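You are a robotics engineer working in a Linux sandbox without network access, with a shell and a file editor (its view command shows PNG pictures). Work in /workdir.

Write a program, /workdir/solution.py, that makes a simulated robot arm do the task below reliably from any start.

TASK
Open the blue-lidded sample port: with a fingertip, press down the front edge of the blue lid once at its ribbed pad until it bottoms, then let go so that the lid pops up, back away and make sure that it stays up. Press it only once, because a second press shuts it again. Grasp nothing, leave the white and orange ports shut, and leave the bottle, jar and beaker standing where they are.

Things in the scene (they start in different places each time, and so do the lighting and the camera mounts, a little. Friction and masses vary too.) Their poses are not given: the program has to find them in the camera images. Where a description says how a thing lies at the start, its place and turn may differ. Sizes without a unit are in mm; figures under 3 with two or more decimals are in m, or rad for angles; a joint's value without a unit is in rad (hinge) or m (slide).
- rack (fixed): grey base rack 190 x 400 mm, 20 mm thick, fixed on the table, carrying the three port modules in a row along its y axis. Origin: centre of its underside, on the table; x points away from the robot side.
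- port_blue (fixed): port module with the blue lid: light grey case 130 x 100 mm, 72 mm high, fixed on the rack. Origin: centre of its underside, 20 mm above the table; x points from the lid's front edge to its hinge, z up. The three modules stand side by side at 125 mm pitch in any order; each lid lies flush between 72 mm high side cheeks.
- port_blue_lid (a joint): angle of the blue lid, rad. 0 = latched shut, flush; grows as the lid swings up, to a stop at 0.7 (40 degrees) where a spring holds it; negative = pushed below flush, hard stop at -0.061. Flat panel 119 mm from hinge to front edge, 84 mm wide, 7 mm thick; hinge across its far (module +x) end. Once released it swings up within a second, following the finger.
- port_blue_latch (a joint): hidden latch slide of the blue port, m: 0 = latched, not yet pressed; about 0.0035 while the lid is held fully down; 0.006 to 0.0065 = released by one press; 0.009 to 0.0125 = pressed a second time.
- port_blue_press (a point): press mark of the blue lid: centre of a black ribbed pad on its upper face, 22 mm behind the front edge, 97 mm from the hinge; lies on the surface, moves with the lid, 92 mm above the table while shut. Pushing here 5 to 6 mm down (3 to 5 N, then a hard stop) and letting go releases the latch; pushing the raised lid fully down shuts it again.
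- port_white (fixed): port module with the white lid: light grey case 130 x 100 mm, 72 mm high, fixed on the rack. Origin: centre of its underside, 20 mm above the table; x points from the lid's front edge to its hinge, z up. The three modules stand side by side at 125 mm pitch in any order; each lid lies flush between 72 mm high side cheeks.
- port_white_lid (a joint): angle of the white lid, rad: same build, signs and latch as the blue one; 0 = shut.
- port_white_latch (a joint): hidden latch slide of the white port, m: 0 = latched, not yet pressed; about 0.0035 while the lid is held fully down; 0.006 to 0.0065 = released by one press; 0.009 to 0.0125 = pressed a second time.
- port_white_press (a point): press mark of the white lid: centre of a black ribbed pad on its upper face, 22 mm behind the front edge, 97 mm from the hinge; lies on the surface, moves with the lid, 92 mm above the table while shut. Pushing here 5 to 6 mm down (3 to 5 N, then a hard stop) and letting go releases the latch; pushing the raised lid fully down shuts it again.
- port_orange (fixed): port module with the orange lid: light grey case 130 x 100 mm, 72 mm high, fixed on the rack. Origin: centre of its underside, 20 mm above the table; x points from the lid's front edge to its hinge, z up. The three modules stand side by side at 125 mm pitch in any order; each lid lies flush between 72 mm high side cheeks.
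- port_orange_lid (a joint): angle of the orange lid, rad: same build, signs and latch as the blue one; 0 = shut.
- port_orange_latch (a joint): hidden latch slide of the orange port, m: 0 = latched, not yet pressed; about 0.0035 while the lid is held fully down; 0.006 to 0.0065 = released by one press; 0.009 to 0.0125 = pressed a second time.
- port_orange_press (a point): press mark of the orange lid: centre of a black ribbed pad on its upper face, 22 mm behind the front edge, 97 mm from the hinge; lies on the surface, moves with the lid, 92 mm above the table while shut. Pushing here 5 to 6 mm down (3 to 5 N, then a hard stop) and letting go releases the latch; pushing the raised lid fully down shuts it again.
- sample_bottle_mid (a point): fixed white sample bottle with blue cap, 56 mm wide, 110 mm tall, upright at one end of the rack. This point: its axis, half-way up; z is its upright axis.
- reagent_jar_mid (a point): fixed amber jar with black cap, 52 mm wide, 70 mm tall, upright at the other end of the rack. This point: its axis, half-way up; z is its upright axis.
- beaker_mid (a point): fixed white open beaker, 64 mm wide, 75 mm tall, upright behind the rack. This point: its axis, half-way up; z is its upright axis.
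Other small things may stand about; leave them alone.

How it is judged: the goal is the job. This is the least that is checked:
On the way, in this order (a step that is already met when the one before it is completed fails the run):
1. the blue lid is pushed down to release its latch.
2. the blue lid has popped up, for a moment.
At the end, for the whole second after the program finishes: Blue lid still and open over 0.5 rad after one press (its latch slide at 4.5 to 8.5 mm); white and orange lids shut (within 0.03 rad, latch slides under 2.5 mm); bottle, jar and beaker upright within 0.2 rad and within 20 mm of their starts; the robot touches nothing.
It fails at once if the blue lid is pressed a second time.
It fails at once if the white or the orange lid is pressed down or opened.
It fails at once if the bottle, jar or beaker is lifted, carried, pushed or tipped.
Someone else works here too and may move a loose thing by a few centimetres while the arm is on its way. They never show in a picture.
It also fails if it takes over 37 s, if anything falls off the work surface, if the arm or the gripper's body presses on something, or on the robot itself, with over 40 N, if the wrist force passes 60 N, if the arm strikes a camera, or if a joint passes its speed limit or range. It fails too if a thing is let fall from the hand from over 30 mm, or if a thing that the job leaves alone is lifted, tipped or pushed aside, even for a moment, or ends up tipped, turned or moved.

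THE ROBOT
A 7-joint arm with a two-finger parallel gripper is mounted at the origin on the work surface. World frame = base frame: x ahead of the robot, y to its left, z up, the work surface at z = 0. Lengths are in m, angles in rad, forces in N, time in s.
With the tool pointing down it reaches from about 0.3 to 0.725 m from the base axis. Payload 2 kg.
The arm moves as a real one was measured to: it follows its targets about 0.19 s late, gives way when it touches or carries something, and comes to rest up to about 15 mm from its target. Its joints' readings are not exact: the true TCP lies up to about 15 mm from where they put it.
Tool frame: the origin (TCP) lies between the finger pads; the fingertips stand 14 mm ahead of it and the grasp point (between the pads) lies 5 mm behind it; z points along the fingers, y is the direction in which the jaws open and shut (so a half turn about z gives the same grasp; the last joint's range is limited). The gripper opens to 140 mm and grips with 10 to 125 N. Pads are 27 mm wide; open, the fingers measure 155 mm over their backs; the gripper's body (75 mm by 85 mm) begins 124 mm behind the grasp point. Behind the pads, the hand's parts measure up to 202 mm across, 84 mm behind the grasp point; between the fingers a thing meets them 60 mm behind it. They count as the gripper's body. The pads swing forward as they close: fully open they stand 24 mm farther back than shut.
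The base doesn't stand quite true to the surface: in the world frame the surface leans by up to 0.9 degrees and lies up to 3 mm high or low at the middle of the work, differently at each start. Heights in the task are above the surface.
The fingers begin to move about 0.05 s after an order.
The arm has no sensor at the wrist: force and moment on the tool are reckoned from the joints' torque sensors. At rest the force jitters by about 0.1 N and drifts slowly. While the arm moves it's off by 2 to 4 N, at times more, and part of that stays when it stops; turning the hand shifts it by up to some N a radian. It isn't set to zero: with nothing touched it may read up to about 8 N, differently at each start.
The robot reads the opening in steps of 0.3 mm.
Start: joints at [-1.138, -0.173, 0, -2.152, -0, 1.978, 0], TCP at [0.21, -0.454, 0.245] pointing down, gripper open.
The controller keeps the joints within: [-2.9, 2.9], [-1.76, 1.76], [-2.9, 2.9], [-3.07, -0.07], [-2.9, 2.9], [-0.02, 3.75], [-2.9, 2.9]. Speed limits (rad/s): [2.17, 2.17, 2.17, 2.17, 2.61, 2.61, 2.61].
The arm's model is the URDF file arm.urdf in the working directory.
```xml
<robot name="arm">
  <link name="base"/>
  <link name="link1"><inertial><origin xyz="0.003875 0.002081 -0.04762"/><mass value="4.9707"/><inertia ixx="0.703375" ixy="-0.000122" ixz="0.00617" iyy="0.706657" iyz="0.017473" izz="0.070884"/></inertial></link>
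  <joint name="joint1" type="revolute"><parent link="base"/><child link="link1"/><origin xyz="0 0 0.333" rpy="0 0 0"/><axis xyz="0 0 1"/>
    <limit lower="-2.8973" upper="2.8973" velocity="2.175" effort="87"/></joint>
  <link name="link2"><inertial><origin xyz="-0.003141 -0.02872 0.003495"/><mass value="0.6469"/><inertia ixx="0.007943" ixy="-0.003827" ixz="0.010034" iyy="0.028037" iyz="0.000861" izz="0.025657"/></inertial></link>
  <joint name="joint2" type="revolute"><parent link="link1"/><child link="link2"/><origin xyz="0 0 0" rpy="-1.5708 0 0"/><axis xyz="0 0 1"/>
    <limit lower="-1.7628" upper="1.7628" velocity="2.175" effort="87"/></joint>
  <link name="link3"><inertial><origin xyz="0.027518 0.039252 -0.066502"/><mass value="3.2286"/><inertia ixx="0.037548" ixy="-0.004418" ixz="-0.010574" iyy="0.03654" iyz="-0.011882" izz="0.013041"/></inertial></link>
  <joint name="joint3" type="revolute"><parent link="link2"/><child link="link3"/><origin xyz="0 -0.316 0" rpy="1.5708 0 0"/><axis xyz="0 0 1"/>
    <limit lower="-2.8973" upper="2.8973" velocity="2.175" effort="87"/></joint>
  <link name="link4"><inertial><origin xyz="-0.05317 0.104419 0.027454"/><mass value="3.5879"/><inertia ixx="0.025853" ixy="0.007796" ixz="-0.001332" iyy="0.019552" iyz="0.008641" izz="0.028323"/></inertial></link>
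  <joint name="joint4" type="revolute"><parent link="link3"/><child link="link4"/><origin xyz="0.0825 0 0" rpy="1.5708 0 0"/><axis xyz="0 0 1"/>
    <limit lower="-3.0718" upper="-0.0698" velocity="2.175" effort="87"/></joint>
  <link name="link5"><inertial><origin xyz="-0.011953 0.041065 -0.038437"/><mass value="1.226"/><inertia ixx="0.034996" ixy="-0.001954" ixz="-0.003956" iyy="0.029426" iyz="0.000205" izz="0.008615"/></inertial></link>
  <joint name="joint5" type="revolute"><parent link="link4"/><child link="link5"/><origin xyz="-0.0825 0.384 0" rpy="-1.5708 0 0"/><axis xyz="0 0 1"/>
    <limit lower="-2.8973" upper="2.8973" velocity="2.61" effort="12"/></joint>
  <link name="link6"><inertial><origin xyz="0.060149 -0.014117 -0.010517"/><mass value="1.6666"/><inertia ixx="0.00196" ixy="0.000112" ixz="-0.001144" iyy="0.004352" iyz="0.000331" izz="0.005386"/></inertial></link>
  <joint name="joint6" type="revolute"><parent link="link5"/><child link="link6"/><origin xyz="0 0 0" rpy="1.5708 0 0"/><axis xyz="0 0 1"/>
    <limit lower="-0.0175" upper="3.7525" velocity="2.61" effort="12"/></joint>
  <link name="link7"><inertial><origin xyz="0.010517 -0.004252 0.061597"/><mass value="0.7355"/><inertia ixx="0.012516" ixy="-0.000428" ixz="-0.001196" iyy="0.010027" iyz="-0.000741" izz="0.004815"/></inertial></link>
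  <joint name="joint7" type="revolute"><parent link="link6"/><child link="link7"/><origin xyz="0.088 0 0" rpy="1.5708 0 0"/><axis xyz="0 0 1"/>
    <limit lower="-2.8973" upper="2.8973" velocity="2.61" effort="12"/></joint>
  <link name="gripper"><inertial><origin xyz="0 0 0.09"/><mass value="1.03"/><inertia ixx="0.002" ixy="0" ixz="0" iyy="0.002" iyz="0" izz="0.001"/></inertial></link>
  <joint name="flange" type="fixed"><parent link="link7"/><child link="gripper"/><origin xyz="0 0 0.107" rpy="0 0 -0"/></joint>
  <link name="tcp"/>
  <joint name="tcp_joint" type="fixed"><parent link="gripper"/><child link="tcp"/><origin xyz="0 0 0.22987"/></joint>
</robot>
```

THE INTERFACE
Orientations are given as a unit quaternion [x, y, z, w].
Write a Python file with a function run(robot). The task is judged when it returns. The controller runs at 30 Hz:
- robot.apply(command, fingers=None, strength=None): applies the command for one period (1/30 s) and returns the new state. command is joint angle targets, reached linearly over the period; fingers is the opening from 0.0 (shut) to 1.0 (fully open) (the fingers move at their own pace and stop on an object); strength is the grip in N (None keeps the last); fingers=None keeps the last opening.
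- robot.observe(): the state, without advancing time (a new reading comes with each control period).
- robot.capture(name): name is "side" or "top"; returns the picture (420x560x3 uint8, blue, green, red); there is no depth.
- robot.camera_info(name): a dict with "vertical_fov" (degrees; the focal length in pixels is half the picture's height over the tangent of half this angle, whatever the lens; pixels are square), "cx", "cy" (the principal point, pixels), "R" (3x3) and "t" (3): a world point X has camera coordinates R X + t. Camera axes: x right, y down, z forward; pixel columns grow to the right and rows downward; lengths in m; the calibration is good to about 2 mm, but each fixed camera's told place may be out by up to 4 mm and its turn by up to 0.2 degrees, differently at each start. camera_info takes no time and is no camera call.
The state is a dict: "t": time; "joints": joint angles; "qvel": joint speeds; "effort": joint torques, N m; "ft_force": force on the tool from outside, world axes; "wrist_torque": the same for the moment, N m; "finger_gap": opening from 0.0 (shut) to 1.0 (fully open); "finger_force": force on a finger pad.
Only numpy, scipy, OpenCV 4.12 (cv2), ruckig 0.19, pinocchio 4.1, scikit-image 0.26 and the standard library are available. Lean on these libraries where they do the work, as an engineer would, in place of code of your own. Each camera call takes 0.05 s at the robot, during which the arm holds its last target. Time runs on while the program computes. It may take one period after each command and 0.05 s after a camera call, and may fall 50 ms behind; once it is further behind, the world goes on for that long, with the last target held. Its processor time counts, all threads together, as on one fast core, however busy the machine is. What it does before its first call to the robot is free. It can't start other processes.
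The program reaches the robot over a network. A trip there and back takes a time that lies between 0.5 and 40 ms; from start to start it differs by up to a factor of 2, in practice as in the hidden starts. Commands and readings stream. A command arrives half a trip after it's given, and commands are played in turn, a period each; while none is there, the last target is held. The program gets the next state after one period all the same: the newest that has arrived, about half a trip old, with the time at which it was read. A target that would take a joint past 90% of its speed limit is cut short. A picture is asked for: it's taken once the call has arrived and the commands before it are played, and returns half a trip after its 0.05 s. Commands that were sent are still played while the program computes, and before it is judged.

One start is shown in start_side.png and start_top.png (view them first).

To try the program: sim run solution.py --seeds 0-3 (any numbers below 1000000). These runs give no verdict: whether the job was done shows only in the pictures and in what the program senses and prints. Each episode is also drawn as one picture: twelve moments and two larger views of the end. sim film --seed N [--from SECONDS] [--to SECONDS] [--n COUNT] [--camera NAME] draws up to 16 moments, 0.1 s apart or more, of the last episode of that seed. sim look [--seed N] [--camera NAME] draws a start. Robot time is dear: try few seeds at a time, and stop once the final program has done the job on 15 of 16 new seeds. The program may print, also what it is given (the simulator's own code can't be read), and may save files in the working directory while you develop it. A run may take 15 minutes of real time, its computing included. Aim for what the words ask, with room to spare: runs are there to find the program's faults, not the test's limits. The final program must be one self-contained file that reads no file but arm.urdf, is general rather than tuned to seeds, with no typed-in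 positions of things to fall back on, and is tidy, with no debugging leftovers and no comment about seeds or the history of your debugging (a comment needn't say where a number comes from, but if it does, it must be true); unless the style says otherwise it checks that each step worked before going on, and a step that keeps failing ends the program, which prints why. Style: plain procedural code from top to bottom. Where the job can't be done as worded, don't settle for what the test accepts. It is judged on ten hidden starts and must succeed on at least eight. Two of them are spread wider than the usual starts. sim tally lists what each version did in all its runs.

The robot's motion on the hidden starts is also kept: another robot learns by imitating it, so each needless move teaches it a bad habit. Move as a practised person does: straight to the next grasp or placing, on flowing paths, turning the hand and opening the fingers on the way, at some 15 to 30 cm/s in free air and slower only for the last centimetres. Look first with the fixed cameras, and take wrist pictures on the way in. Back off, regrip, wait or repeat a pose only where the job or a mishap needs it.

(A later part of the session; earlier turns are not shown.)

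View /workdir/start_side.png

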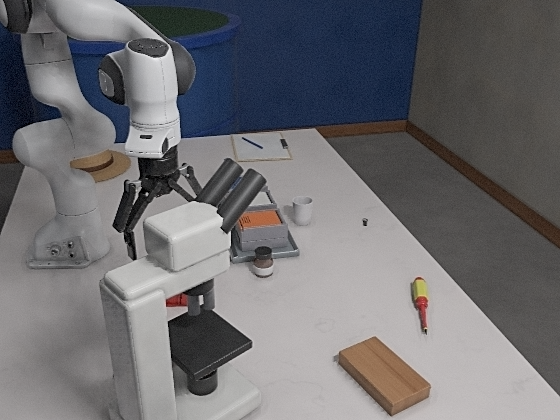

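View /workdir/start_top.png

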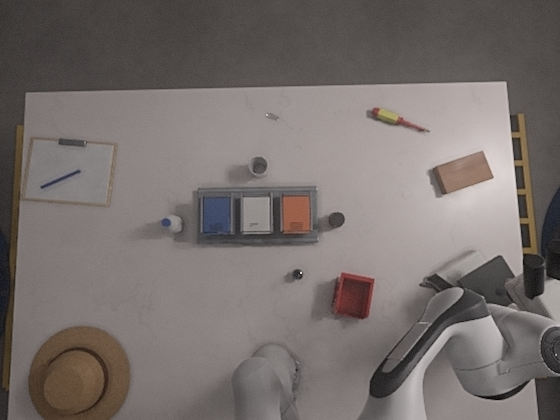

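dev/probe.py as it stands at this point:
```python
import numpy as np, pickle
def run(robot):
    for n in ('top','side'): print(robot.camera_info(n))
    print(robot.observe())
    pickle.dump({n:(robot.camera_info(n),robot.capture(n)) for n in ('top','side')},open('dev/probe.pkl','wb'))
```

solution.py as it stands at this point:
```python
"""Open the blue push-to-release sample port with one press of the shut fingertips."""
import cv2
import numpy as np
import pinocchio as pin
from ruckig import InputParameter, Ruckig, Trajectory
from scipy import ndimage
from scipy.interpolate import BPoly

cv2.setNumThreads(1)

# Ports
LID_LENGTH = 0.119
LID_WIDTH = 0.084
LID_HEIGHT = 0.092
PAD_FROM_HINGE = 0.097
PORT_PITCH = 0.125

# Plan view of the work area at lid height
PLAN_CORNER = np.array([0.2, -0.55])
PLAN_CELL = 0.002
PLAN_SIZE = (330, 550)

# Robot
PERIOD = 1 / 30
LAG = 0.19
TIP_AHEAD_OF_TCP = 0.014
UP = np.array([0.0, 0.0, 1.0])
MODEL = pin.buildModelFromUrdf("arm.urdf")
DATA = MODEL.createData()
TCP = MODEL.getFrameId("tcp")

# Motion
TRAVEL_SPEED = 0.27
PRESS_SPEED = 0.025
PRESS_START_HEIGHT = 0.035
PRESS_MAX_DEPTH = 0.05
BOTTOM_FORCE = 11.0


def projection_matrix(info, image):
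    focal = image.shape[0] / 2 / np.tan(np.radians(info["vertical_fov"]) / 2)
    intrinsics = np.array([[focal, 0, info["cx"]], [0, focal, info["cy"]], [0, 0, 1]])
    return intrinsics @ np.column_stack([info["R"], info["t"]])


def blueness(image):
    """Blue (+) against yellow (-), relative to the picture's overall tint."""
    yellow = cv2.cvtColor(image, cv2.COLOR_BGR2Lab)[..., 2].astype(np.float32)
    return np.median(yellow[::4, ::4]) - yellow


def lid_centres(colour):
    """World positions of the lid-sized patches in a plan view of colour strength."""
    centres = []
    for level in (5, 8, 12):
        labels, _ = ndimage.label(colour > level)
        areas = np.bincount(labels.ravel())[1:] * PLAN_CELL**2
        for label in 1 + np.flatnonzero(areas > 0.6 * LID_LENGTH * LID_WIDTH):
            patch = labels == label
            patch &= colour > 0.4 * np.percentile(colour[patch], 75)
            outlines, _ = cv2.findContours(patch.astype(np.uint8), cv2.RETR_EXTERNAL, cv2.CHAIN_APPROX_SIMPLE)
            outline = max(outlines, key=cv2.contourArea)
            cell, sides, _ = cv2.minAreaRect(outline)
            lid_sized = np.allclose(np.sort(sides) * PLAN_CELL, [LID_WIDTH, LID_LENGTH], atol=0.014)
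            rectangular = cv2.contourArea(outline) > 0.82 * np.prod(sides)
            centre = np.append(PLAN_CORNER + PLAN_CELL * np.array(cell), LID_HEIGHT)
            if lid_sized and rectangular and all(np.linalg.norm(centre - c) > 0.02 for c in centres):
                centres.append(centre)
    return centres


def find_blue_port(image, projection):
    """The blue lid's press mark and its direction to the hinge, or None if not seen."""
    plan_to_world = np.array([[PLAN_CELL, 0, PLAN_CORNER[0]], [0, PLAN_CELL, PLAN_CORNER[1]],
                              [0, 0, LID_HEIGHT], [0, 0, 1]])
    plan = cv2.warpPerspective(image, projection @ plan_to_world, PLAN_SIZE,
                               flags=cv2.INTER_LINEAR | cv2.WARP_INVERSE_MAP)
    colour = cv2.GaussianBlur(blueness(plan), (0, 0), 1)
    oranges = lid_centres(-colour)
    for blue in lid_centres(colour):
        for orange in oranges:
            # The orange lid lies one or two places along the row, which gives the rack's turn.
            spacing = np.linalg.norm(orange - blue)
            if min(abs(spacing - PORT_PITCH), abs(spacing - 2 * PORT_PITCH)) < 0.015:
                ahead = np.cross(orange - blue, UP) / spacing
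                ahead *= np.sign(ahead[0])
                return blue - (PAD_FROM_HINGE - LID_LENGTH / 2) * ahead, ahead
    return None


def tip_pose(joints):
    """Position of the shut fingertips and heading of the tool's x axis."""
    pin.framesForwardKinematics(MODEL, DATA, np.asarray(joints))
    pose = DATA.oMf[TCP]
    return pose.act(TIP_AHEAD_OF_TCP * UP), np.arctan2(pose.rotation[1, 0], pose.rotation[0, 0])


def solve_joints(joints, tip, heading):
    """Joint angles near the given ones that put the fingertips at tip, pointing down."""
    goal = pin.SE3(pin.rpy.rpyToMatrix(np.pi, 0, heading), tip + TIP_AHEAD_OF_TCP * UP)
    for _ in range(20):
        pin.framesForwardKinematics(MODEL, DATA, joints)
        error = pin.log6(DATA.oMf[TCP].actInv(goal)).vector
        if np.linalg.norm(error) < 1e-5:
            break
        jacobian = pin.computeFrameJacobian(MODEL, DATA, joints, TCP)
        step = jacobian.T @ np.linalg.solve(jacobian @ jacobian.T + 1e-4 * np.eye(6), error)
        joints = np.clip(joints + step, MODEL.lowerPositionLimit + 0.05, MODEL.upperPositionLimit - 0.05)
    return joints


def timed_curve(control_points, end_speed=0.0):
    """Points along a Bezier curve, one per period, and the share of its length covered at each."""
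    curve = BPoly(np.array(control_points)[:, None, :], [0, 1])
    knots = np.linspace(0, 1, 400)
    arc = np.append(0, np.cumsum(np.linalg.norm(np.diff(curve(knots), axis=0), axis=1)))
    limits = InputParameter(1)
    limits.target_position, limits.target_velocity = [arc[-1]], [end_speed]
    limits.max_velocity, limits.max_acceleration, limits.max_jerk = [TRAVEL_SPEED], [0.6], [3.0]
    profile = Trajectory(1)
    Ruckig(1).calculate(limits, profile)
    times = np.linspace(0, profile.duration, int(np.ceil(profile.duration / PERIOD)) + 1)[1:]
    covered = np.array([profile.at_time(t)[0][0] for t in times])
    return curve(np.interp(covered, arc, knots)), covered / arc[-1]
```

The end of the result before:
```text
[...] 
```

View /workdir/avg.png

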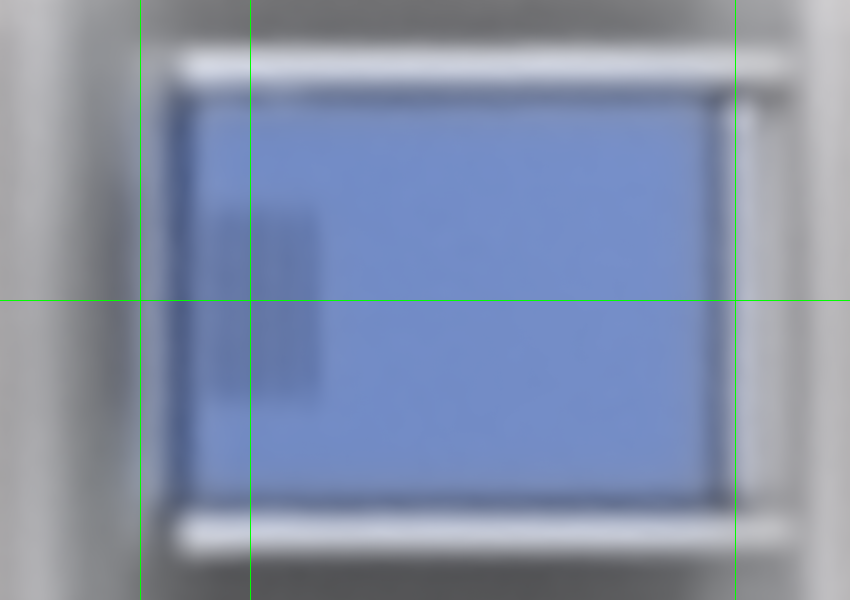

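```bash
cd /workdir; python - <<'E'
s=open('solution.py').read()
s=s.replace("PAD_FROM_HINGE = 0.097\n","FACE_LENGTH = 0.113  # the coloured part of a lid; the hinge covers the rest\nPAD_FROM_FRONT = 0.022\n")
s=s.replace("[LID_WIDTH, LID_LENGTH], atol","[LID_WIDTH, FACE_LENGTH], atol").replace("0.6 * LID_LENGTH *","0.6 * FACE_LENGTH *")
s=s.replace("(PAD_FROM_HINGE - LID_LENGTH / 2)","(FACE_LENGTH / 2 - PAD_FROM_FRONT)")
open('solution.py','w').write(s)
s+='''

def run(robot):
    import pickle
    log=[];pics={}
    def snap(k): pics[k]={n:robot.capture(n) for n in ('top','side')}
    def go(p,h):
        nonlocal q
        q=solve_joints(q,p,h); st=robot.apply(q,fingers=0.0,strength=60); log.append((p.copy(),q.copy(),st)); return st
    snap('start');image=pics['start']['top']
    pad,ahead=find_blue_port(image,projection_matrix(robot.camera_info('top'),image))
    q=robot.observe()['joints'];p0,h0=tip_pose(q);h=np.arctan2(ahead[1],ahead[0])
    p=pad+PRESS_START_HEIGHT*UP
    over=np.append(pad[:2],p0[2])
    for pt,sh in zip(*timed_curve([p0,over,over,p],PRESS_SPEED)): go(pt,h0+(h-h0)*min(1,sh/0.85))
    fs=[]
    while p[2]>pad[2]-PRESS_MAX_DEPTH:
        p=p-PRESS_SPEED*PERIOD*UP; fs.append(go(p,h)['ft_force'][2])
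        if len(fs)>15 and fs[-1]-np.median(fs[8:15])>BOTTOM_FORCE: break
    for _ in range(8): go(p,h)
    snap('down')
    for pt,sh in zip(*timed_curve([p,pad+.05*UP,pad+.08*UP,pad+.09*UP-.13*ahead])): go(pt,h)
    for _ in range(15): go(pt,h)
    snap('end')
    pickle.dump((log,pics,pad,ahead,{n:robot.camera_info(n) for n in ('top','side')}),open('dev/log_%d.pkl'%round(pad[0]*1000),'wb'))
    print(pad,ahead)
'''
open('dev/t1.py','w').write(s)
E
sim run dev/t1.py --seeds 0-2
cat > dev/c.py <<E
import cv2,numpy as np,pickle,glob,sys
sys.path.insert(0,'.');import solution as S
np.set_printoptions(precision=1,suppress=True,linewidth=200)
rows=[]
for k,f in enumerate(sorted(glob.glob('dev/log_*.pkl'))):
    log,pics,pad,ahead,ci=pickle.load(open(f,'rb'));print(f)
    for p,q,st in log[::4 if k==0 else 8]:
        m=S.tip_pose(st['joints'])[0];print('%.2f'%st['t'],(p-pad)*1e3,(m-pad)*1e3,st['ft_force'],'%.2f'%st['finger_gap'],(st['joints']-q)*1e3)
    row=[]
    for key in('down','end'):
        for n in ('side','top'):
            im=pics[key][n];u=S.projection_matrix(ci[n],im)@np.append(pad,1);u=u[:2]/u[2]
            c=cv2.resize(cv2.getRectSubPix(im,(100,100),tuple(u)),None,fx=5,fy=5,interpolation=cv2.INTER_CUBIC);cv2.circle(c,(250,250),2,(0,255,0),-1);row.append(c)
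    rows.append(np.hstack(row))
cv2.imwrite('m.png',np.vstack(rows))
E
python dev/c.py
```

View /workdir/m.png

```text
seed 0: ran (9.1 s, 0.11 s of it while the program computed)
  peaks (forces smoothed over 0.04 s; joint_speed as a share of its limit): {'wrist_N': 15.12, 'joint_speed': 0.35}
  printed:
    [ 0.56010952 -0.11451057  0.092     ] [ 0.98703431  0.1605094  -0.        ]
seed 1: ran (9.04 s, 0.11 s of it while the program computed)
  peaks (forces smoothed over 0.04 s; joint_speed as a share of its limit): {'wrist_N': 13.67, 'joint_speed': 0.38}
  printed:
    [0.45699895 0.02504992 0.092     ] [ 0.94026102  0.34045441 -0.        ]
seed 2: ran (9.48 s, 0.1 s of it while the program computed)
  peaks (forces smoothed over 0.04 s; joint_speed as a share of its limit): {'wrist_N': 13.19, 'joint_speed': 0.4}
  printed:
    [0.57122807 0.04459443 0.092     ] [ 0.95362441 -0.30099914 -0.        ]
seed 0 drawn, picture: /workdir/pics/film_4_0.png
seed 1 drawn, picture: /workdir/pics/film_4_1.png
seed 2 drawn, picture: /workdir/pics/film_4_2.png
3 run
dev/log_457.pkl
0.27 [-247.2 -479.2  139.6] [-247.2 -479.2  139.6] [-0.4 -3.5 -0.9] 1.00 [-0.  -0.9 -0.  -1.2  0.   1.2  0. ]
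0.40 [-246.1 -477.2  139.6] [-247.2 -479.2  139.6] [-0.3 -3.6 -1.1] 0.84 [-1.9  3.2 -1.5  3.2 -0.3  0.9  3.2]
0.53 [-241.4 -468.   139.6] [-247.  -479.1  139.6] [-1.  -3.7 -0.9] 0.60 [-11.   22.2  -8.1  23.3  -1.8  -0.2  17.8]
0.67 [-231.9 -449.6  139.6] [-244.  -477.1  139. ] [-0.9 -4.4 -0.7] 0.37 [-28.   59.  -17.3  60.1  -5.7  -1.4  43.7]
0.80 [-217.9 -422.5  139.6] [-235.7 -467.9  136.7] [-2.5 -4.9 -1.8] 0.12 [-45.9 102.9 -27.5  98.4 -13.5  -1.3  67.1]
0.93 [-201.7 -391.2  139.5] [-222.1 -448.6  135.1] [-1.8 -2.6 -1.2] 0.00 [-59.1 130.8 -34.  118.8 -25.2   1.4  83.1]
1.07 [-185.4 -359.5  139.5] [-204.9 -421.4  135.4] [ 0.2 -4.7 -0.9] 0.00 [-64.8 135.8 -35.  118.5 -38.7   6.2  91.7]
1.20 [-169.1 -327.9  139.4] [-186.3 -389.2  136.5] [ 1.4 -1.8  0.3] 0.00 [-67.4 126.1 -34.4 106.3 -46.1  10.2  94.9]
1.33 [-152.8 -296.3  139.2] [-169.2 -355.7  137.5] [ 1.8 -2.7  1.4] 0.00 [-70.5 110.4 -35.3  89.9 -49.7  11.9  93.3]
1.47 [-136.5 -264.7  139. ] [-153.2 -322.7  137.8] [ 1.2 -1.9 -1.1] 0.00 [-74.1  92.9 -37.6  72.3 -51.6  12.8  89.2]
1.60 [-120.2 -233.   138.5] [-137.3 -290.1  137.7] [ 2.9 -0.5 -1.5] 0.00 [-76.7  74.9 -40.4  55.  -52.4  12.9  84.8]
1.73 [-103.9 -201.4  137.9] [-121.1 -257.6  137.3] [ 1.7  0.1 -0.5] 0.00 [-77.4  56.2 -43.1  38.3 -51.9  11.9  81.2]
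1.87 [ -87.6 -169.8  136.9] [-105.  -225.2  136.8] [ 0.5  0.1 -0.8] 0.00 [-76.3  36.6 -45.7  22.2 -50.2   9.6  78.4]
2.00 [ -71.3 -138.2  135.5] [ -89.3 -192.7  136.1] [2.4 1.3 1.3] 0.00 [-73.4  16.3 -48.3   7.1 -47.    4.6  76.2]
2.13 [ -55.  -106.6  133.2] [ -75.9 -159.6  134.3] [ 1.3  0.8 -1.4] 0.00 [-69.1  -7.6 -51.1 -10.6 -41.8  -4.6  74. ]
2.27 [-38.8 -75.2 129.3] [ -65.9 -126.8  131.9] [ 2.6  2.8 -1.6] 0.00 [-63.9 -41.2 -53.9 -33.3 -33.9 -19.2  71. ]
2.40 [-22.8 -44.2 122.3] [-54.8 -95.7 130. ] [ 2.1  4.4 -1.6] 0.00 [-57.5 -79.1 -56.4 -51.4 -23.9 -35.5  68.2]
2.53 [ -8.3 -16.  107. ] [-40.6 -65.9 126.5] [-0.4  4.  -1.4] 0.00 [ -43.  -111.1  -63.   -49.1  -14.2  -62.    32.6]
2.67 [-1.1 -2.2 78.9] [-25.1 -37.3 117.5] [0.5 4.5 0.3] 0.00 [ -16.2 -123.5  -58.1   -9.3   -5.3 -105.1  -21.1]
2.80 [-0.1 -0.2 55. ] [-11.9 -14.8  98.6] [ 0.7  7.8 -0.5] 0.00 [  -1.9 -105.5  -30.1   24.1    4.5 -114.8  -28.7]
2.93 [-0.  -0.  41.4] [-4.5 -3.6 73.9] [0.1 6.  0.1] 0.00 [  0.8 -68.7 -12.6  29.4  12.  -89.  -25.7]
3.07 [-0.  -0.  35.8] [-3.2 -0.4 51.7] [1.3 6.1 0.9] 0.00 [  1.9 -31.2 -10.6  17.9  15.5 -52.9 -26.9]
3.20 [ 0.   0.  32.5] [-3.2  0.8 39.2] [1.7 5.6 0.2] 0.00 [  2.5  -9.6 -12.3  12.2  17.8 -34.7 -28.8]
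3.33 [ 0.   0.  29.2] [-2.5  1.6 34.9] [0.9 5.5 0.6] 0.00 [  3.3  -5.1 -13.3  13.7  20.3 -32.8 -30. ]
3.47 [ 0.   0.  25.8] [-1.8  2.3 33.3] [0.8 5.6 1.3] 0.00 [  4.   -8.4 -13.1  15.3  22.8 -35.1 -30.4]
3.60 [ 0.   0.  22.5] [-1.7  2.9 31.2] [2.  6.3 0.5] 0.00 [  4.8 -12.2 -12.8  15.   25.6 -36.5 -30.9]
3.73 [ 0.   0.  19.2] [-1.9  3.4 28.2] [ 2.   6.5 -0.3] 0.00 [  5.6 -14.4 -13.   13.9  28.4 -36.7 -31.9]
3.87 [ 0.   0.  15.8] [-2.   3.9 24.8] [ 1.3  7.2 -0.8] 0.00 [  6.4 -15.1 -13.5  13.   31.4 -36.5 -33.1]
4.00 [ 0.   0.  12.5] [-2.   4.1 21.4] [ 1.2  7.1 -0.2] 0.00 [  7.3 -15.4 -14.1  12.6  32.8 -36.4 -33.8]
4.13 [0.  0.  9.2] [-2.   4.2 18. ] [ 1.3  7.1 -0.8] 0.00 [  8.2 -15.6 -14.6  12.4  33.4 -36.4 -34.1]
4.27 [0.  0.  5.8] [-2.   4.3 14.7] [ 1.   7.  -0.7] 0.00 [  9.1 -15.8 -15.1  12.3  33.8 -36.4 -34.2]
4.40 [0.  0.  2.5] [-2.   4.3 11.4] [ 0.1  7.1 -1.1] 0.00 [ 10.  -16.2 -15.5  12.1  34.2 -36.5 -34.3]
4.53 [ 0.   0.  -0.8] [-2.   4.4  8.1] [ 0.2  6.1 -1.6] 0.00 [ 11.  -16.5 -16.   12.   34.6 -36.6 -34.5]
4.67 [ 0.   0.  -4.2] [-2.   4.4  4.8] [-0.2  6.   0.9] -0.00 [ 12.  -16.8 -16.5  11.8  35.  -36.6 -34.6]
4.80 [ 0.   0.  -7.5] [-2.   4.4  2.9] [-0.5  6.7  1.9] -0.00 [ 13.  -19.9 -17.3  13.6  36.  -41.5 -35. ]
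4.93 [  0.    0.  -10.8] [-2.   4.4  1. ] [-0.9  6.1  2.8] -0.00 [ 14.  -23.8 -17.5  14.2  37.2 -45.  -35.3]
5.07 [  0.    0.  -14.2] [-2.   4.5 -1.5] [-1.4  5.8  6.3] -0.00 [ 14.9 -26.6 -17.5  14.1  38.2 -46.6 -35.5]
5.20 [  0.    0.  -17.5] [-2.   4.4 -1.8] [-3.   6.7 11.1] -0.00 [ 15.8 -33.7 -18.1  16.7  41.1 -55.4 -36.9]
5.33 [  0.   0. -20.] [-1.9  4.4 -1.9] [-3.6  7.2 12.2] -0.00 [ 16.6 -39.6 -17.7  18.8  42.1 -62.4 -36.4]
5.47 [  0.   0. -20.] [-1.9  4.5 -2. ] [-4.   6.9 13.4] -0.00 [ 16.6 -39.6 -16.3  18.5  39.2 -61.6 -33. ]
5.73 [ -0.  -0. -20.] [-1.9  4.5 -2. ] [-4.1  7.  13.7] -0.00 [ 16.6 -39.5 -15.8  18.5  38.2 -61.5 -31.8]
5.87 [ -0.   -0.  -17.7] [-1.9  4.5 -2. ] [-4.1  6.9 13.6] -0.00 [ 15.9 -34.1 -15.   16.6  34.6 -54.8 -29.1]
6.00 [-0.  -0.  -7.1] [-1.9  4.5 -2. ] [-4.3  6.9 13.7] -0.00 [ 12.7  -9.6 -10.6   7.4  19.3 -23.8 -17.3]
6.13 [-0.7 -0.3 14.1] [-1.7  4.3 -1.6] [-4.4  8.1  7.8] -0.00 [  6.7  36.4  -0.  -11.8  -6.4  37.9   3.4]
6.27 [-7.  -2.5 44.3] [-1.5  4.   1. ] [-1.8  7.9 -0.9] -0.00 [ -2.7 107.3  22.7 -26.2 -40.6 119.2  36.2]
6.40 [-30.  -10.9  69.4] [-1.4  0.7 16.1] [-0.1  7.4 -2.6] -0.00 [-18.5 194.4  58.6  26.  -78.3 150.9  88.4]
6.53 [-61.5 -22.3  81.2] [-10.   -8.5  42.1] [ 4.6  6.2 -2.8] -0.00 [-35.8 246.6  81.3 108.1 -81.8 120.7 110.9]
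6.67 [-90.3 -32.7  86.5] [-30.6 -20.7  67. ] [4.5 6.9 0.6] -0.00 [-41.  252.4  79.7 156.2 -64.   78.2 101.8]
6.80 [-110.1  -39.9   88.9] [-59.  -32.6  81.5] [ 4.6  5.8 -0.5] -0.00 [-34.2 214.5  62.  147.3 -45.6  49.3  79.9]
6.93 [-120.1  -43.5   89.8] [-86.4 -42.3  87.3] [ 4.4  6.4 -1. ] -0.00 [-24.8 151.2  40.  105.1 -35.   29.5  56. ]
7.07 [-122.2  -44.3   90. ] [-105.2  -48.6   88.9] [ 4.1  3.9 -0.6] -0.00 [-17.7  85.8  20.9  58.5 -30.3  15.4  35.6]
7.20 [-122.2  -44.3   90. ] [-114.1  -51.5   89.2] [ 2.6  4.4 -0.9] -0.00 [-14.3  44.5  12.9  29.2 -27.6  11.1  25.3]
7.33 [-122.2  -44.3   90. ] [-116.9  -52.2   89.1] [ 2.5  4.7 -0.5] -0.00 [-13.1  29.   12.3  17.9 -26.   11.1  22.8]
7.47 [-122.2  -44.3   90. ] [-117.5  -52.2   88.9] [ 2.5  4.4 -0.4] -0.00 [-12.8  26.6  12.3  15.8 -25.6  11.1  22.5]
7.60 [-122.2  -44.3   90. ] [-117.6  -52.1   88.8] [ 2.4  4.5 -0.3] -0.00 [-12.8  26.6  12.3  15.7 -25.4  11.1  22.5]
dev/log_560.pkl
0.28 [-350.2 -339.6  139.6] [-350.3 -339.7  139.6] [ 2.2  1.8 -3.1] 1.00 [-0.  -0.9 -0.  -1.2 -0.   1.2  0. ]
0.55 [-341.1 -330.8  139.6] [-350.1 -339.6  139.6] [ 1.7  1.4 -3.4] 0.62 [-12.6  11.4 -10.6  11.9  -2.2   0.4  12.7]
0.82 [-303.9 -294.7  139.6] [-335.2 -331.1  138.3] [-0.5  1.7 -2.8] 0.14 [-50.3  52.2 -36.6  51.5 -13.8  -1.2  52.3]
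1.08 [-252.8 -245.2  139.4] [-290.5 -294.3  135.9] [-1.3  0.7 -4. ] 0.00 [-63.5  62.4 -46.2  54.9 -33.3  -1.5  76.5]
1.35 [-201.5 -195.4  139.1] [-237.  -241.8  137.1] [-3.4  0.2 -3.1] 0.00 [-59.4  31.3 -44.9  25.4 -37.9  -1.8  84. ]
1.62 [-150.1 -145.6  138. ] [-188.8 -189.3  136.9] [-3.3  0.6 -4. ] 0.00 [-57.3  -7.9 -47.3 -12.4 -31.1  -3.4  80.4]
1.88 [-98.8 -95.8 135.3] [-147.5 -134.8  136. ] [-5.4  0.5 -5.3] 0.00 [-53.  -68.7 -48.9 -69.2 -16.4  -5.9  75.1]
2.15 [-47.8 -46.4 127.6] [-99.4 -83.7 134.8] [-7.9  0.3 -6.1] 0.00 [ -49.7 -115.8  -49.1 -104.3   13.6   -7.    67.5]
2.42 [-5.1 -4.9 94.4] [-48.5 -29.8 125.5] [-8.9 -2.  -4. ] 0.00 [ -45.2 -146.1  -36.9  -79.7   67.   -51.2    5.5]
2.68 [-0. -0. 47.] [-12.    3.8  87.4] [-7.3 -1.4 -3.2] 0.00 [ -9.1 -87.9  -0.7   5.8  56.5 -81.9 -33.6]
2.95 [ 0.   0.  34.2] [-3.1  4.7 42.9] [-6.6 -2.2 -2.7] 0.00 [ -5.5 -11.4   1.5  12.7  33.8 -34.7 -31. ]
3.22 [ 0.   0.  27.5] [-1.5  4.4 33.2] [-6.  -2.  -3.1] 0.00 [ -6.6  -1.9   2.6  16.2  31.4 -30.6 -31.3]
3.48 [ 0.   0.  20.8] [-1.7  3.8 29.8] [-7.1 -1.5 -2.2] 0.00 [ -7.8  -9.5   3.8  15.3  32.7 -33.7 -32. ]
3.75 [ 0.   0.  14.2] [-2.   3.8 22.9] [-7.6 -1.4 -3.8] 0.00 [ -9.1 -10.2   5.2  13.6  32.9 -32.9 -32.3]
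4.02 [0.  0.  7.5] [-2.   3.7 16.1] [-8.3 -1.3 -2.6] 0.00 [-10.6 -10.    6.8  13.4  33.1 -32.8 -32.6]
4.28 [0.  0.  0.8] [-1.9  3.7  9.5] [-7.3 -1.3 -2.9] 0.00 [-12.1 -10.4   8.5  13.1  33.3 -32.9 -32.9]
4.55 [ 0.   0.  -5.8] [-1.9  3.7  4.1] [-8.4 -1.4 -0.6] -0.00 [-13.7 -12.5  10.5  14.   34.3 -36.  -33.4]
4.82 [  0.    0.  -12.5] [-2.   3.8  1. ] [-9.  -1.5  0. ] -0.00 [-14.7 -19.9  12.7  14.2  36.5 -41.4 -33.9]
5.08 [  0.    0.  -19.2] [-1.9  3.7 -0.7] [-11.5  -0.8   5.9] -0.00 [-15.8 -28.6  15.   17.1  39.8 -51.7 -35.1]
5.35 [  0.    0.  -24.2] [-1.9  3.7 -0.9] [-12.3  -0.4   9.2] -0.00 [-15.9 -37.2  17.   19.7  41.3 -61.9 -34.4]
5.78 [ -0.  -0. -24.] [-1.9  3.7 -1. ] [-13.   -0.4  11. ] -0.00 [-15.1 -36.9  16.9  19.3  39.2 -61.1 -32.1]
6.04 [-0.1 -0.  -7.5] [-1.9  3.7 -1. ] [-13.   -0.5  10.7] -0.00 [-10.3  -9.2  11.    7.8  21.  -24.8 -19.8]
6.31 [-8.9 -1.4 46.5] [-1.1  3.1  1.9] [-9.6  0.2 -4.9] -0.00 [  8.5  90.    0.5 -13.7 -41.4  88.3  28.3]
6.58 [-66.5 -10.8  81.6] [-8.1 -3.4 43.2] [-6.3 -0.6 -5.2] -0.00 [  31.4  223.2   27.3  144.  -112.7   57.2  123.6]
6.84 [-116.1  -18.9   88.9] [-57.6 -17.5  81.9] [-7.6 -1.3 -5.3] -0.00 [ 10.2 189.4  36.5 173.2 -77.3   4.  100.3]
7.11 [-128.3  -20.9   90. ] [-107.7  -25.2   87.3] [-8.7 -1.2 -4. ] -0.00 [  4.6  76.7   9.5  66.6 -40.4   2.6  45.4]
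7.38 [-128.3  -20.9   90. ] [-122.7  -24.8   87.9] [-6.2 -1.8 -4.5] -0.00 [  4.6  28.7   3.3  21.8 -30.3   2.6  30.9]
7.64 [-128.3  -20.9   90. ] [-123.6  -24.6   87.5] [-5.3 -1.9 -4.6] -0.00 [  4.6  26.7   3.3  19.  -29.6   2.6  30.5]
dev/log_571.pkl
0.28 [-361.4 -498.7  139.6] [-361.4 -498.8  139.6] [-0.2 -0.  -3.2] 1.00 [-0.  -0.9 -0.  -1.2 -0.   1.2 -0. ]
0.54 [-353.9 -488.4  139.6] [-361.2 -498.7  139.6] [-0.4 -0.4 -3.2] 0.62 [-10.6  17.5 -10.8  18.4  -2.3   0.1  -2.3]
0.81 [-323.5 -446.5  139.6] [-349.2 -489.4  137.4] [-1.5 -2.5 -3.1] 0.14 [-44.7  81.9 -38.9  79.2 -16.3  -1.6 -13.1]
1.07 [-281.8 -388.9  139.5] [-311.8 -447.3  135.5] [-1.3 -3.5 -0.9] 0.00 [-59.4 104.4 -52.2  92.  -40.    1.3 -24.9]
1.34 [-239.8 -331.   139.3] [-266.1 -386.8  137.3] [-0.5 -1.  -3.4] 0.00 [-58.9  75.2 -53.1  61.5 -47.1   5.8 -24.6]
1.61 [-197.9 -273.1  138.9] [-224.9 -327.1  137.6] [ 0.1 -2.1 -3.1] 0.00 [-59.3  38.5 -57.5  25.  -46.    7.8 -30.3]
1.88 [-156.  -215.3  138. ] [-185.3 -267.2  136.3] [ 0.4 -2.8 -4.1] 0.00 [-54.8   0.5 -61.7 -11.7 -37.4   5.2 -36. ]
2.14 [-114.  -157.4  136.2] [-153.6 -206.7  134.3] [-1.3 -1.5 -3.8] 0.00 [-47.4 -60.6 -65.2 -66.  -18.8  -1.8 -45. ]
2.41 [-72.2 -99.6 132.1] [-117.2 -149.2  135.7] [ 0.3 -1.  -2.1] 0.00 [ -41.4 -118.2  -67.3 -103.9   13.7   -9.7  -57.4]
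2.67 [-30.8 -42.5 121.2] [-76.  -86.7 131.3] [-1.2 -1.2 -2.4] 0.00 [ -46.1 -164.8  -64.5 -129.3   85.2  -12.3  -81.2]
2.94 [-1.7 -2.4 79.3] [-37.3 -32.5 118.8] [-0.9  0.3 -3.9] 0.00 [ -49.1 -184.2  -30.5  -75.2  117.6  -65.4 -129. ]
3.21 [-0.  -0.  41.4] [-12.3  -1.9  74.3] [ 0.3  0.5 -1.9] 0.00 [-12.7 -88.3   2.2  -2.7  65.5 -65.3 -54.8]
3.48 [ 0.   0.  32.5] [-5.5  1.  38.9] [ 1.8 -0.2 -1.8] 0.00 [-12.1 -12.    4.8   7.1  33.9 -29.7 -35. ]
3.74 [ 0.   0.  25.8] [-3.7  1.1 33.2] [ 1.2 -0.7 -0.2] 0.00 [-13.8  -8.2   7.1  13.3  32.8 -32.1 -34.3]
4.01 [ 0.   0.  19.2] [-3.7  1.4 28.7] [ 1.6 -0.3  0.4] 0.00 [-14.7 -13.7   9.8  12.6  33.8 -34.2 -33.8]
4.28 [ 0.   0.  12.5] [-4.   1.6 21.7] [ 1.9 -0.4  1.2] 0.00 [-17.  -13.6  12.7  11.4  33.9 -33.7 -33.8]
4.54 [0.  0.  5.8] [-3.9  1.6 15. ] [2.8 0.9 2.1] 0.00 [-17.7 -13.4  13.7  11.3  34.1 -33.7 -34.1]
4.81 [ 0.   0.  -0.8] [-3.9  1.6  8.4] [3.6 1.1 0.9] 0.00 [-17.7 -13.7  13.9  11.   34.5 -33.8 -34.4]
5.08 [ 0.   0.  -7.5] [-3.9  1.5  2.5] [2.4 1.3 2.7] 0.00 [-17.8 -15.   14.6  11.6  35.6 -35.7 -34.9]
5.34 [  0.    0.  -14.2] [-3.9  1.6 -1. ] [1.4 1.2 3.5] 0.00 [-17.6 -21.8  16.2  12.7  38.4 -41.6 -35.3]
5.61 [  0.    0.  -20.8] [-3.7  1.7 -3. ] [-2.4  1.8 10.2] 0.00 [-18.7 -30.6  19.3  15.2  42.9 -50.7 -36.1]
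5.88 [  0.    0.  -22.5] [-3.8  1.7 -3.2] [-3.   1.9 13.2] 0.00 [-15.8 -33.7  18.8  16.1  40.1 -54.1 -31.6]
6.29 [ -0.    0.  -18.7] [-3.7  1.7 -3.2] [-3.3  2.  13.5] 0.00 [-13.2 -26.8  16.   13.7  33.2 -46.4 -26.4]
6.56 [-1.1  0.3 16.8] [-3.5  1.7 -2.7] [-3.7  2.5  6.3] 0.00 [  5.3  37.   -5.2 -10.7 -24.   28.2  11.3]
6.83 [-33.2  10.5  70.8] [-1.3  1.  16.1] [ 2.7  0.3 -3.9] -0.00 [  29.1  197.1  -30.    55.6 -150.6   91.    85.8]
7.09 [-93.   29.3  86.7] [-26.5  19.5  69.4] [ 1.3 -1.2 -2.7] -0.00 [ -18.8  268.8    4.9  192.  -165.8   23.4   89.1]
7.36 [-121.9   38.5   89.8] [-84.4  40.1  86.3] [-0.1  3.1 -3.3] -0.00 [-31.5 155.2  27.4 119.9 -87.6   6.6  55.8]
7.62 [-124.    39.1   90. ] [-114.2   39.8   87.5] [-0.5  1.5 -3.4] -0.00 [-11.9  44.   21.1  31.9 -38.9   6.   36. ]
7.89 [-124.    39.1   90. ] [-117.8   35.3   87.8] [ 0.1  1.8 -4.6] -0.00 [-11.6  26.6  14.   17.5 -32.8   6.   28.5]
```

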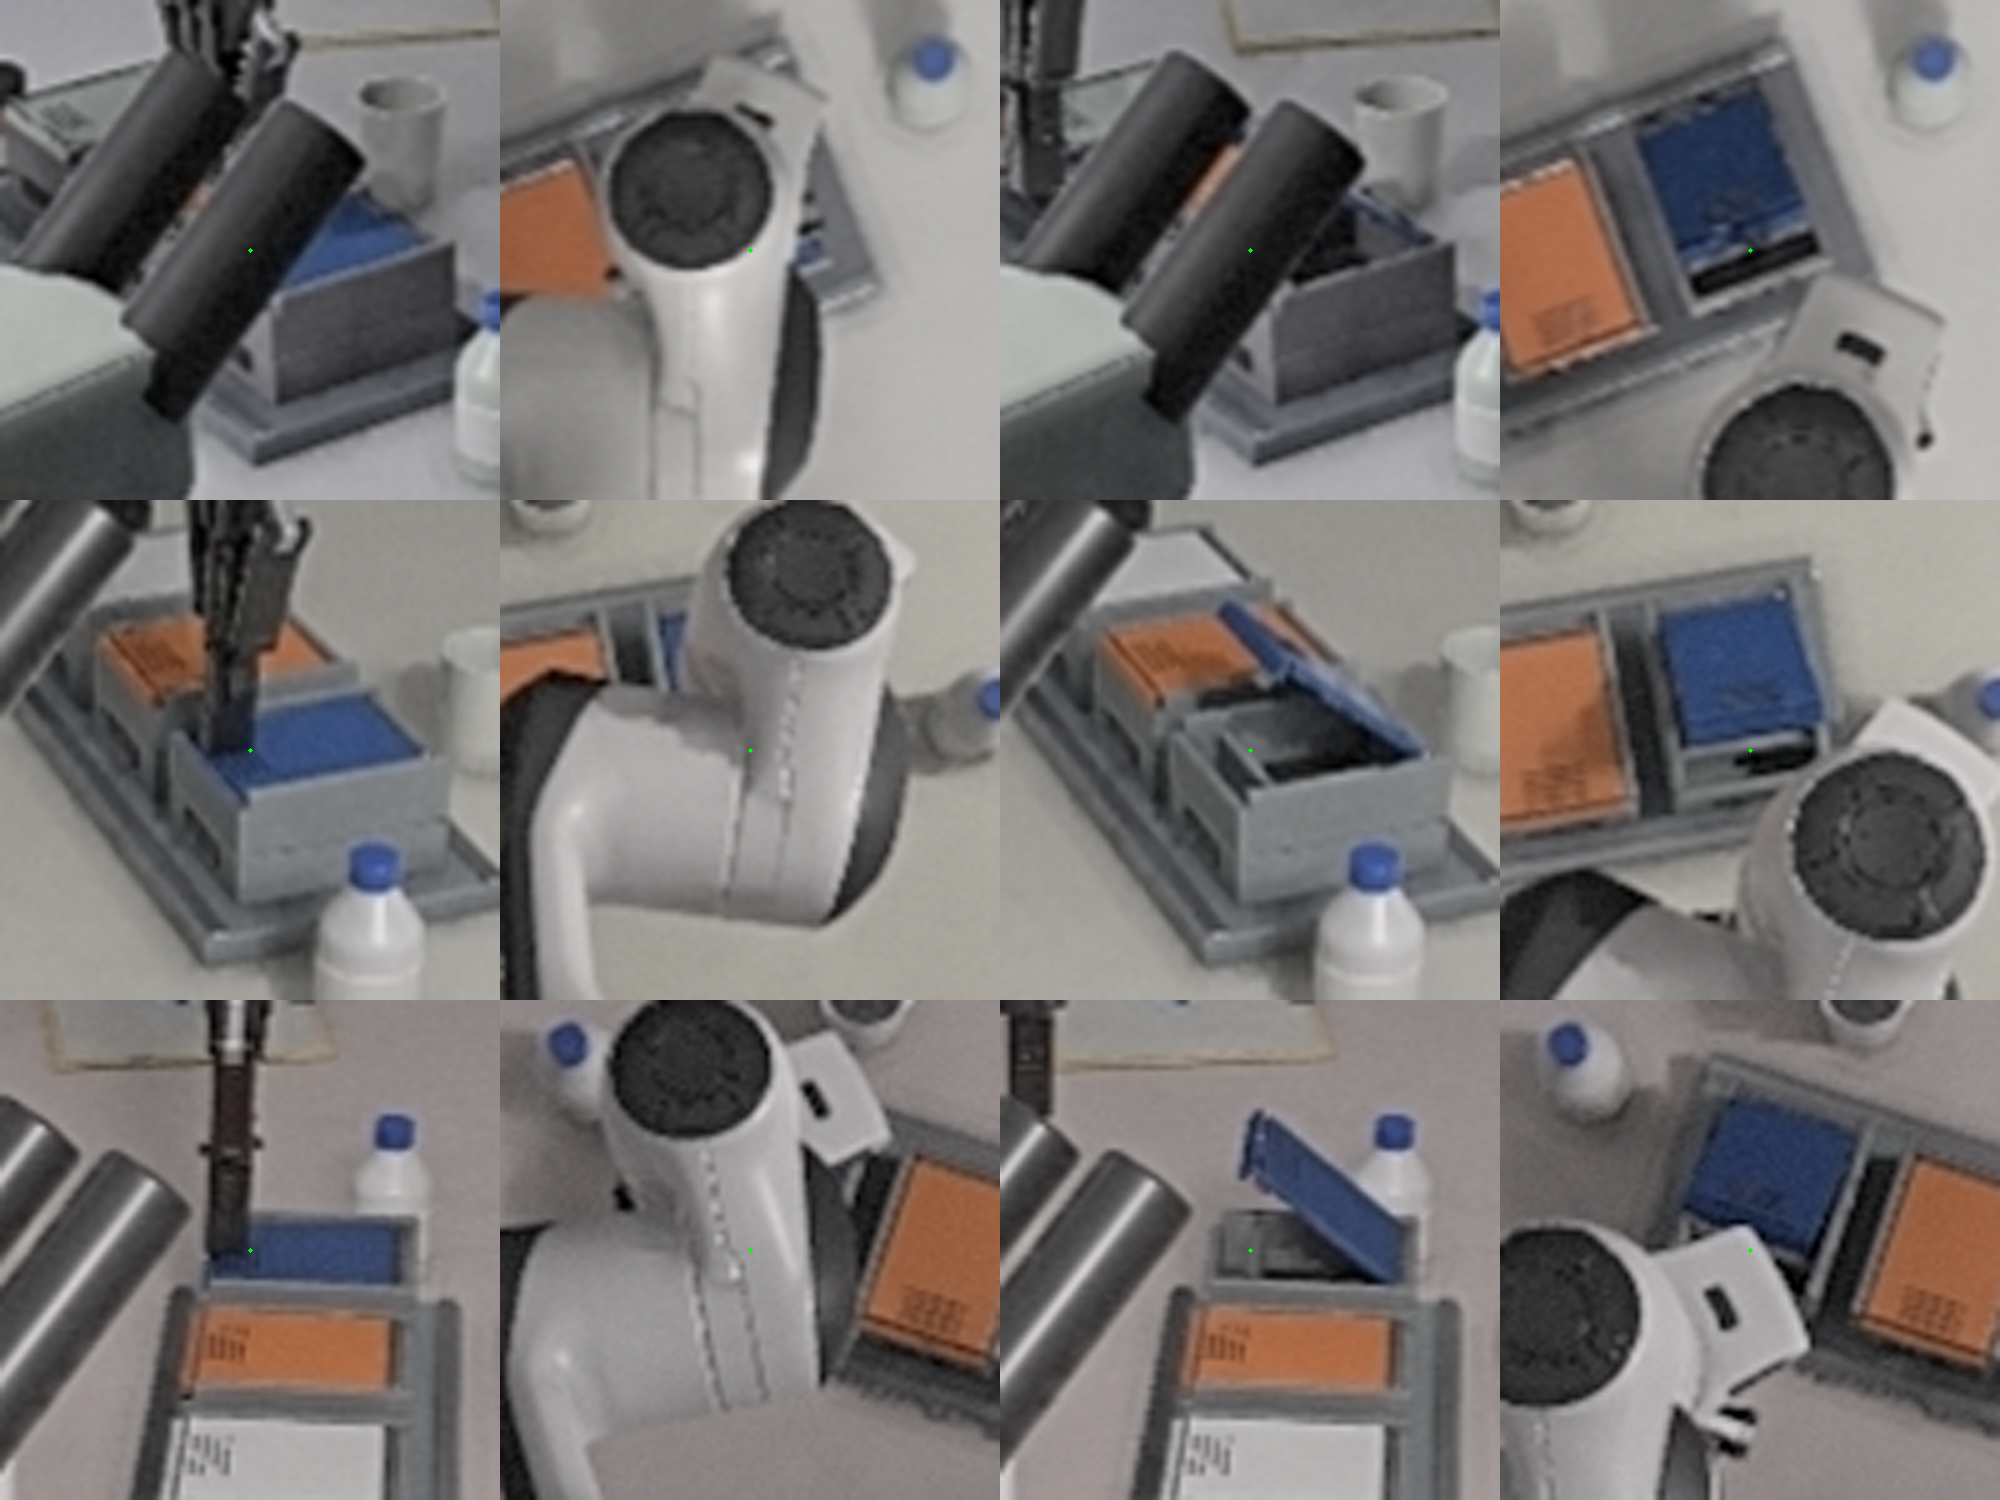

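```bash
cd /workdir; cat > dev/d.py <<E
import cv2,numpy as np,pickle,glob,sys
sys.path.insert(0,'.');import solution as S
rows=[]
for f in ['dev/log_560.pkl','dev/log_571.pkl']:
    log,pics,pad,ahead,ci=pickle.load(open(f,'rb'));row=[]
    q=min((l[2]['joints'] for l in log),key=lambda q:S.tip_pose(q)[0][2]);S.tip_pose(q);T=S.DATA.oMf[S.TCP].copy();print(T.rotation[:,2])
    for key in('start','down'):
        im=pics[key]['side'];P=S.projection_matrix(ci['side'],im)
        def pr(x): u=P@np.append(x,1);return u[:2]/u[2]
        u=pr(pad).round();c=cv2.resize(cv2.getRectSubPix(im,(51,51),tuple(u)),None,fx=14,fy=14,interpolation=cv2.INTER_CUBIC)
        c=(255*(c/255)**.6).astype(np.uint8);v=np.cross(S.UP,ahead)
        for pts,col in (([pad+a*.0115*ahead+b*.019*v for a,b in((1,1),(1,-1),(-1,-1),(-1,1))],(0,255,0)),([T.act(np.array([a*.0135,b*.007,.014])) for a,b in((1,1),(1,-1),(-1,-1),(-1,1))],(0,0,255))):
            cv2.polylines(c,[np.int32([(pr(p)-u+25.5)*14 for p in pts])],True,col)
        row.append(c)
    rows.append(np.hstack(row))
cv2.imwrite('m.png',np.vstack(rows))
E
python dev/d.py
```

View /workdir/m.png

View /workdir/pics/film_4_0.png

```text
[-0.00622796  0.01401184 -0.99988243]
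[-0.01224606  0.00530974 -0.99991092]
```

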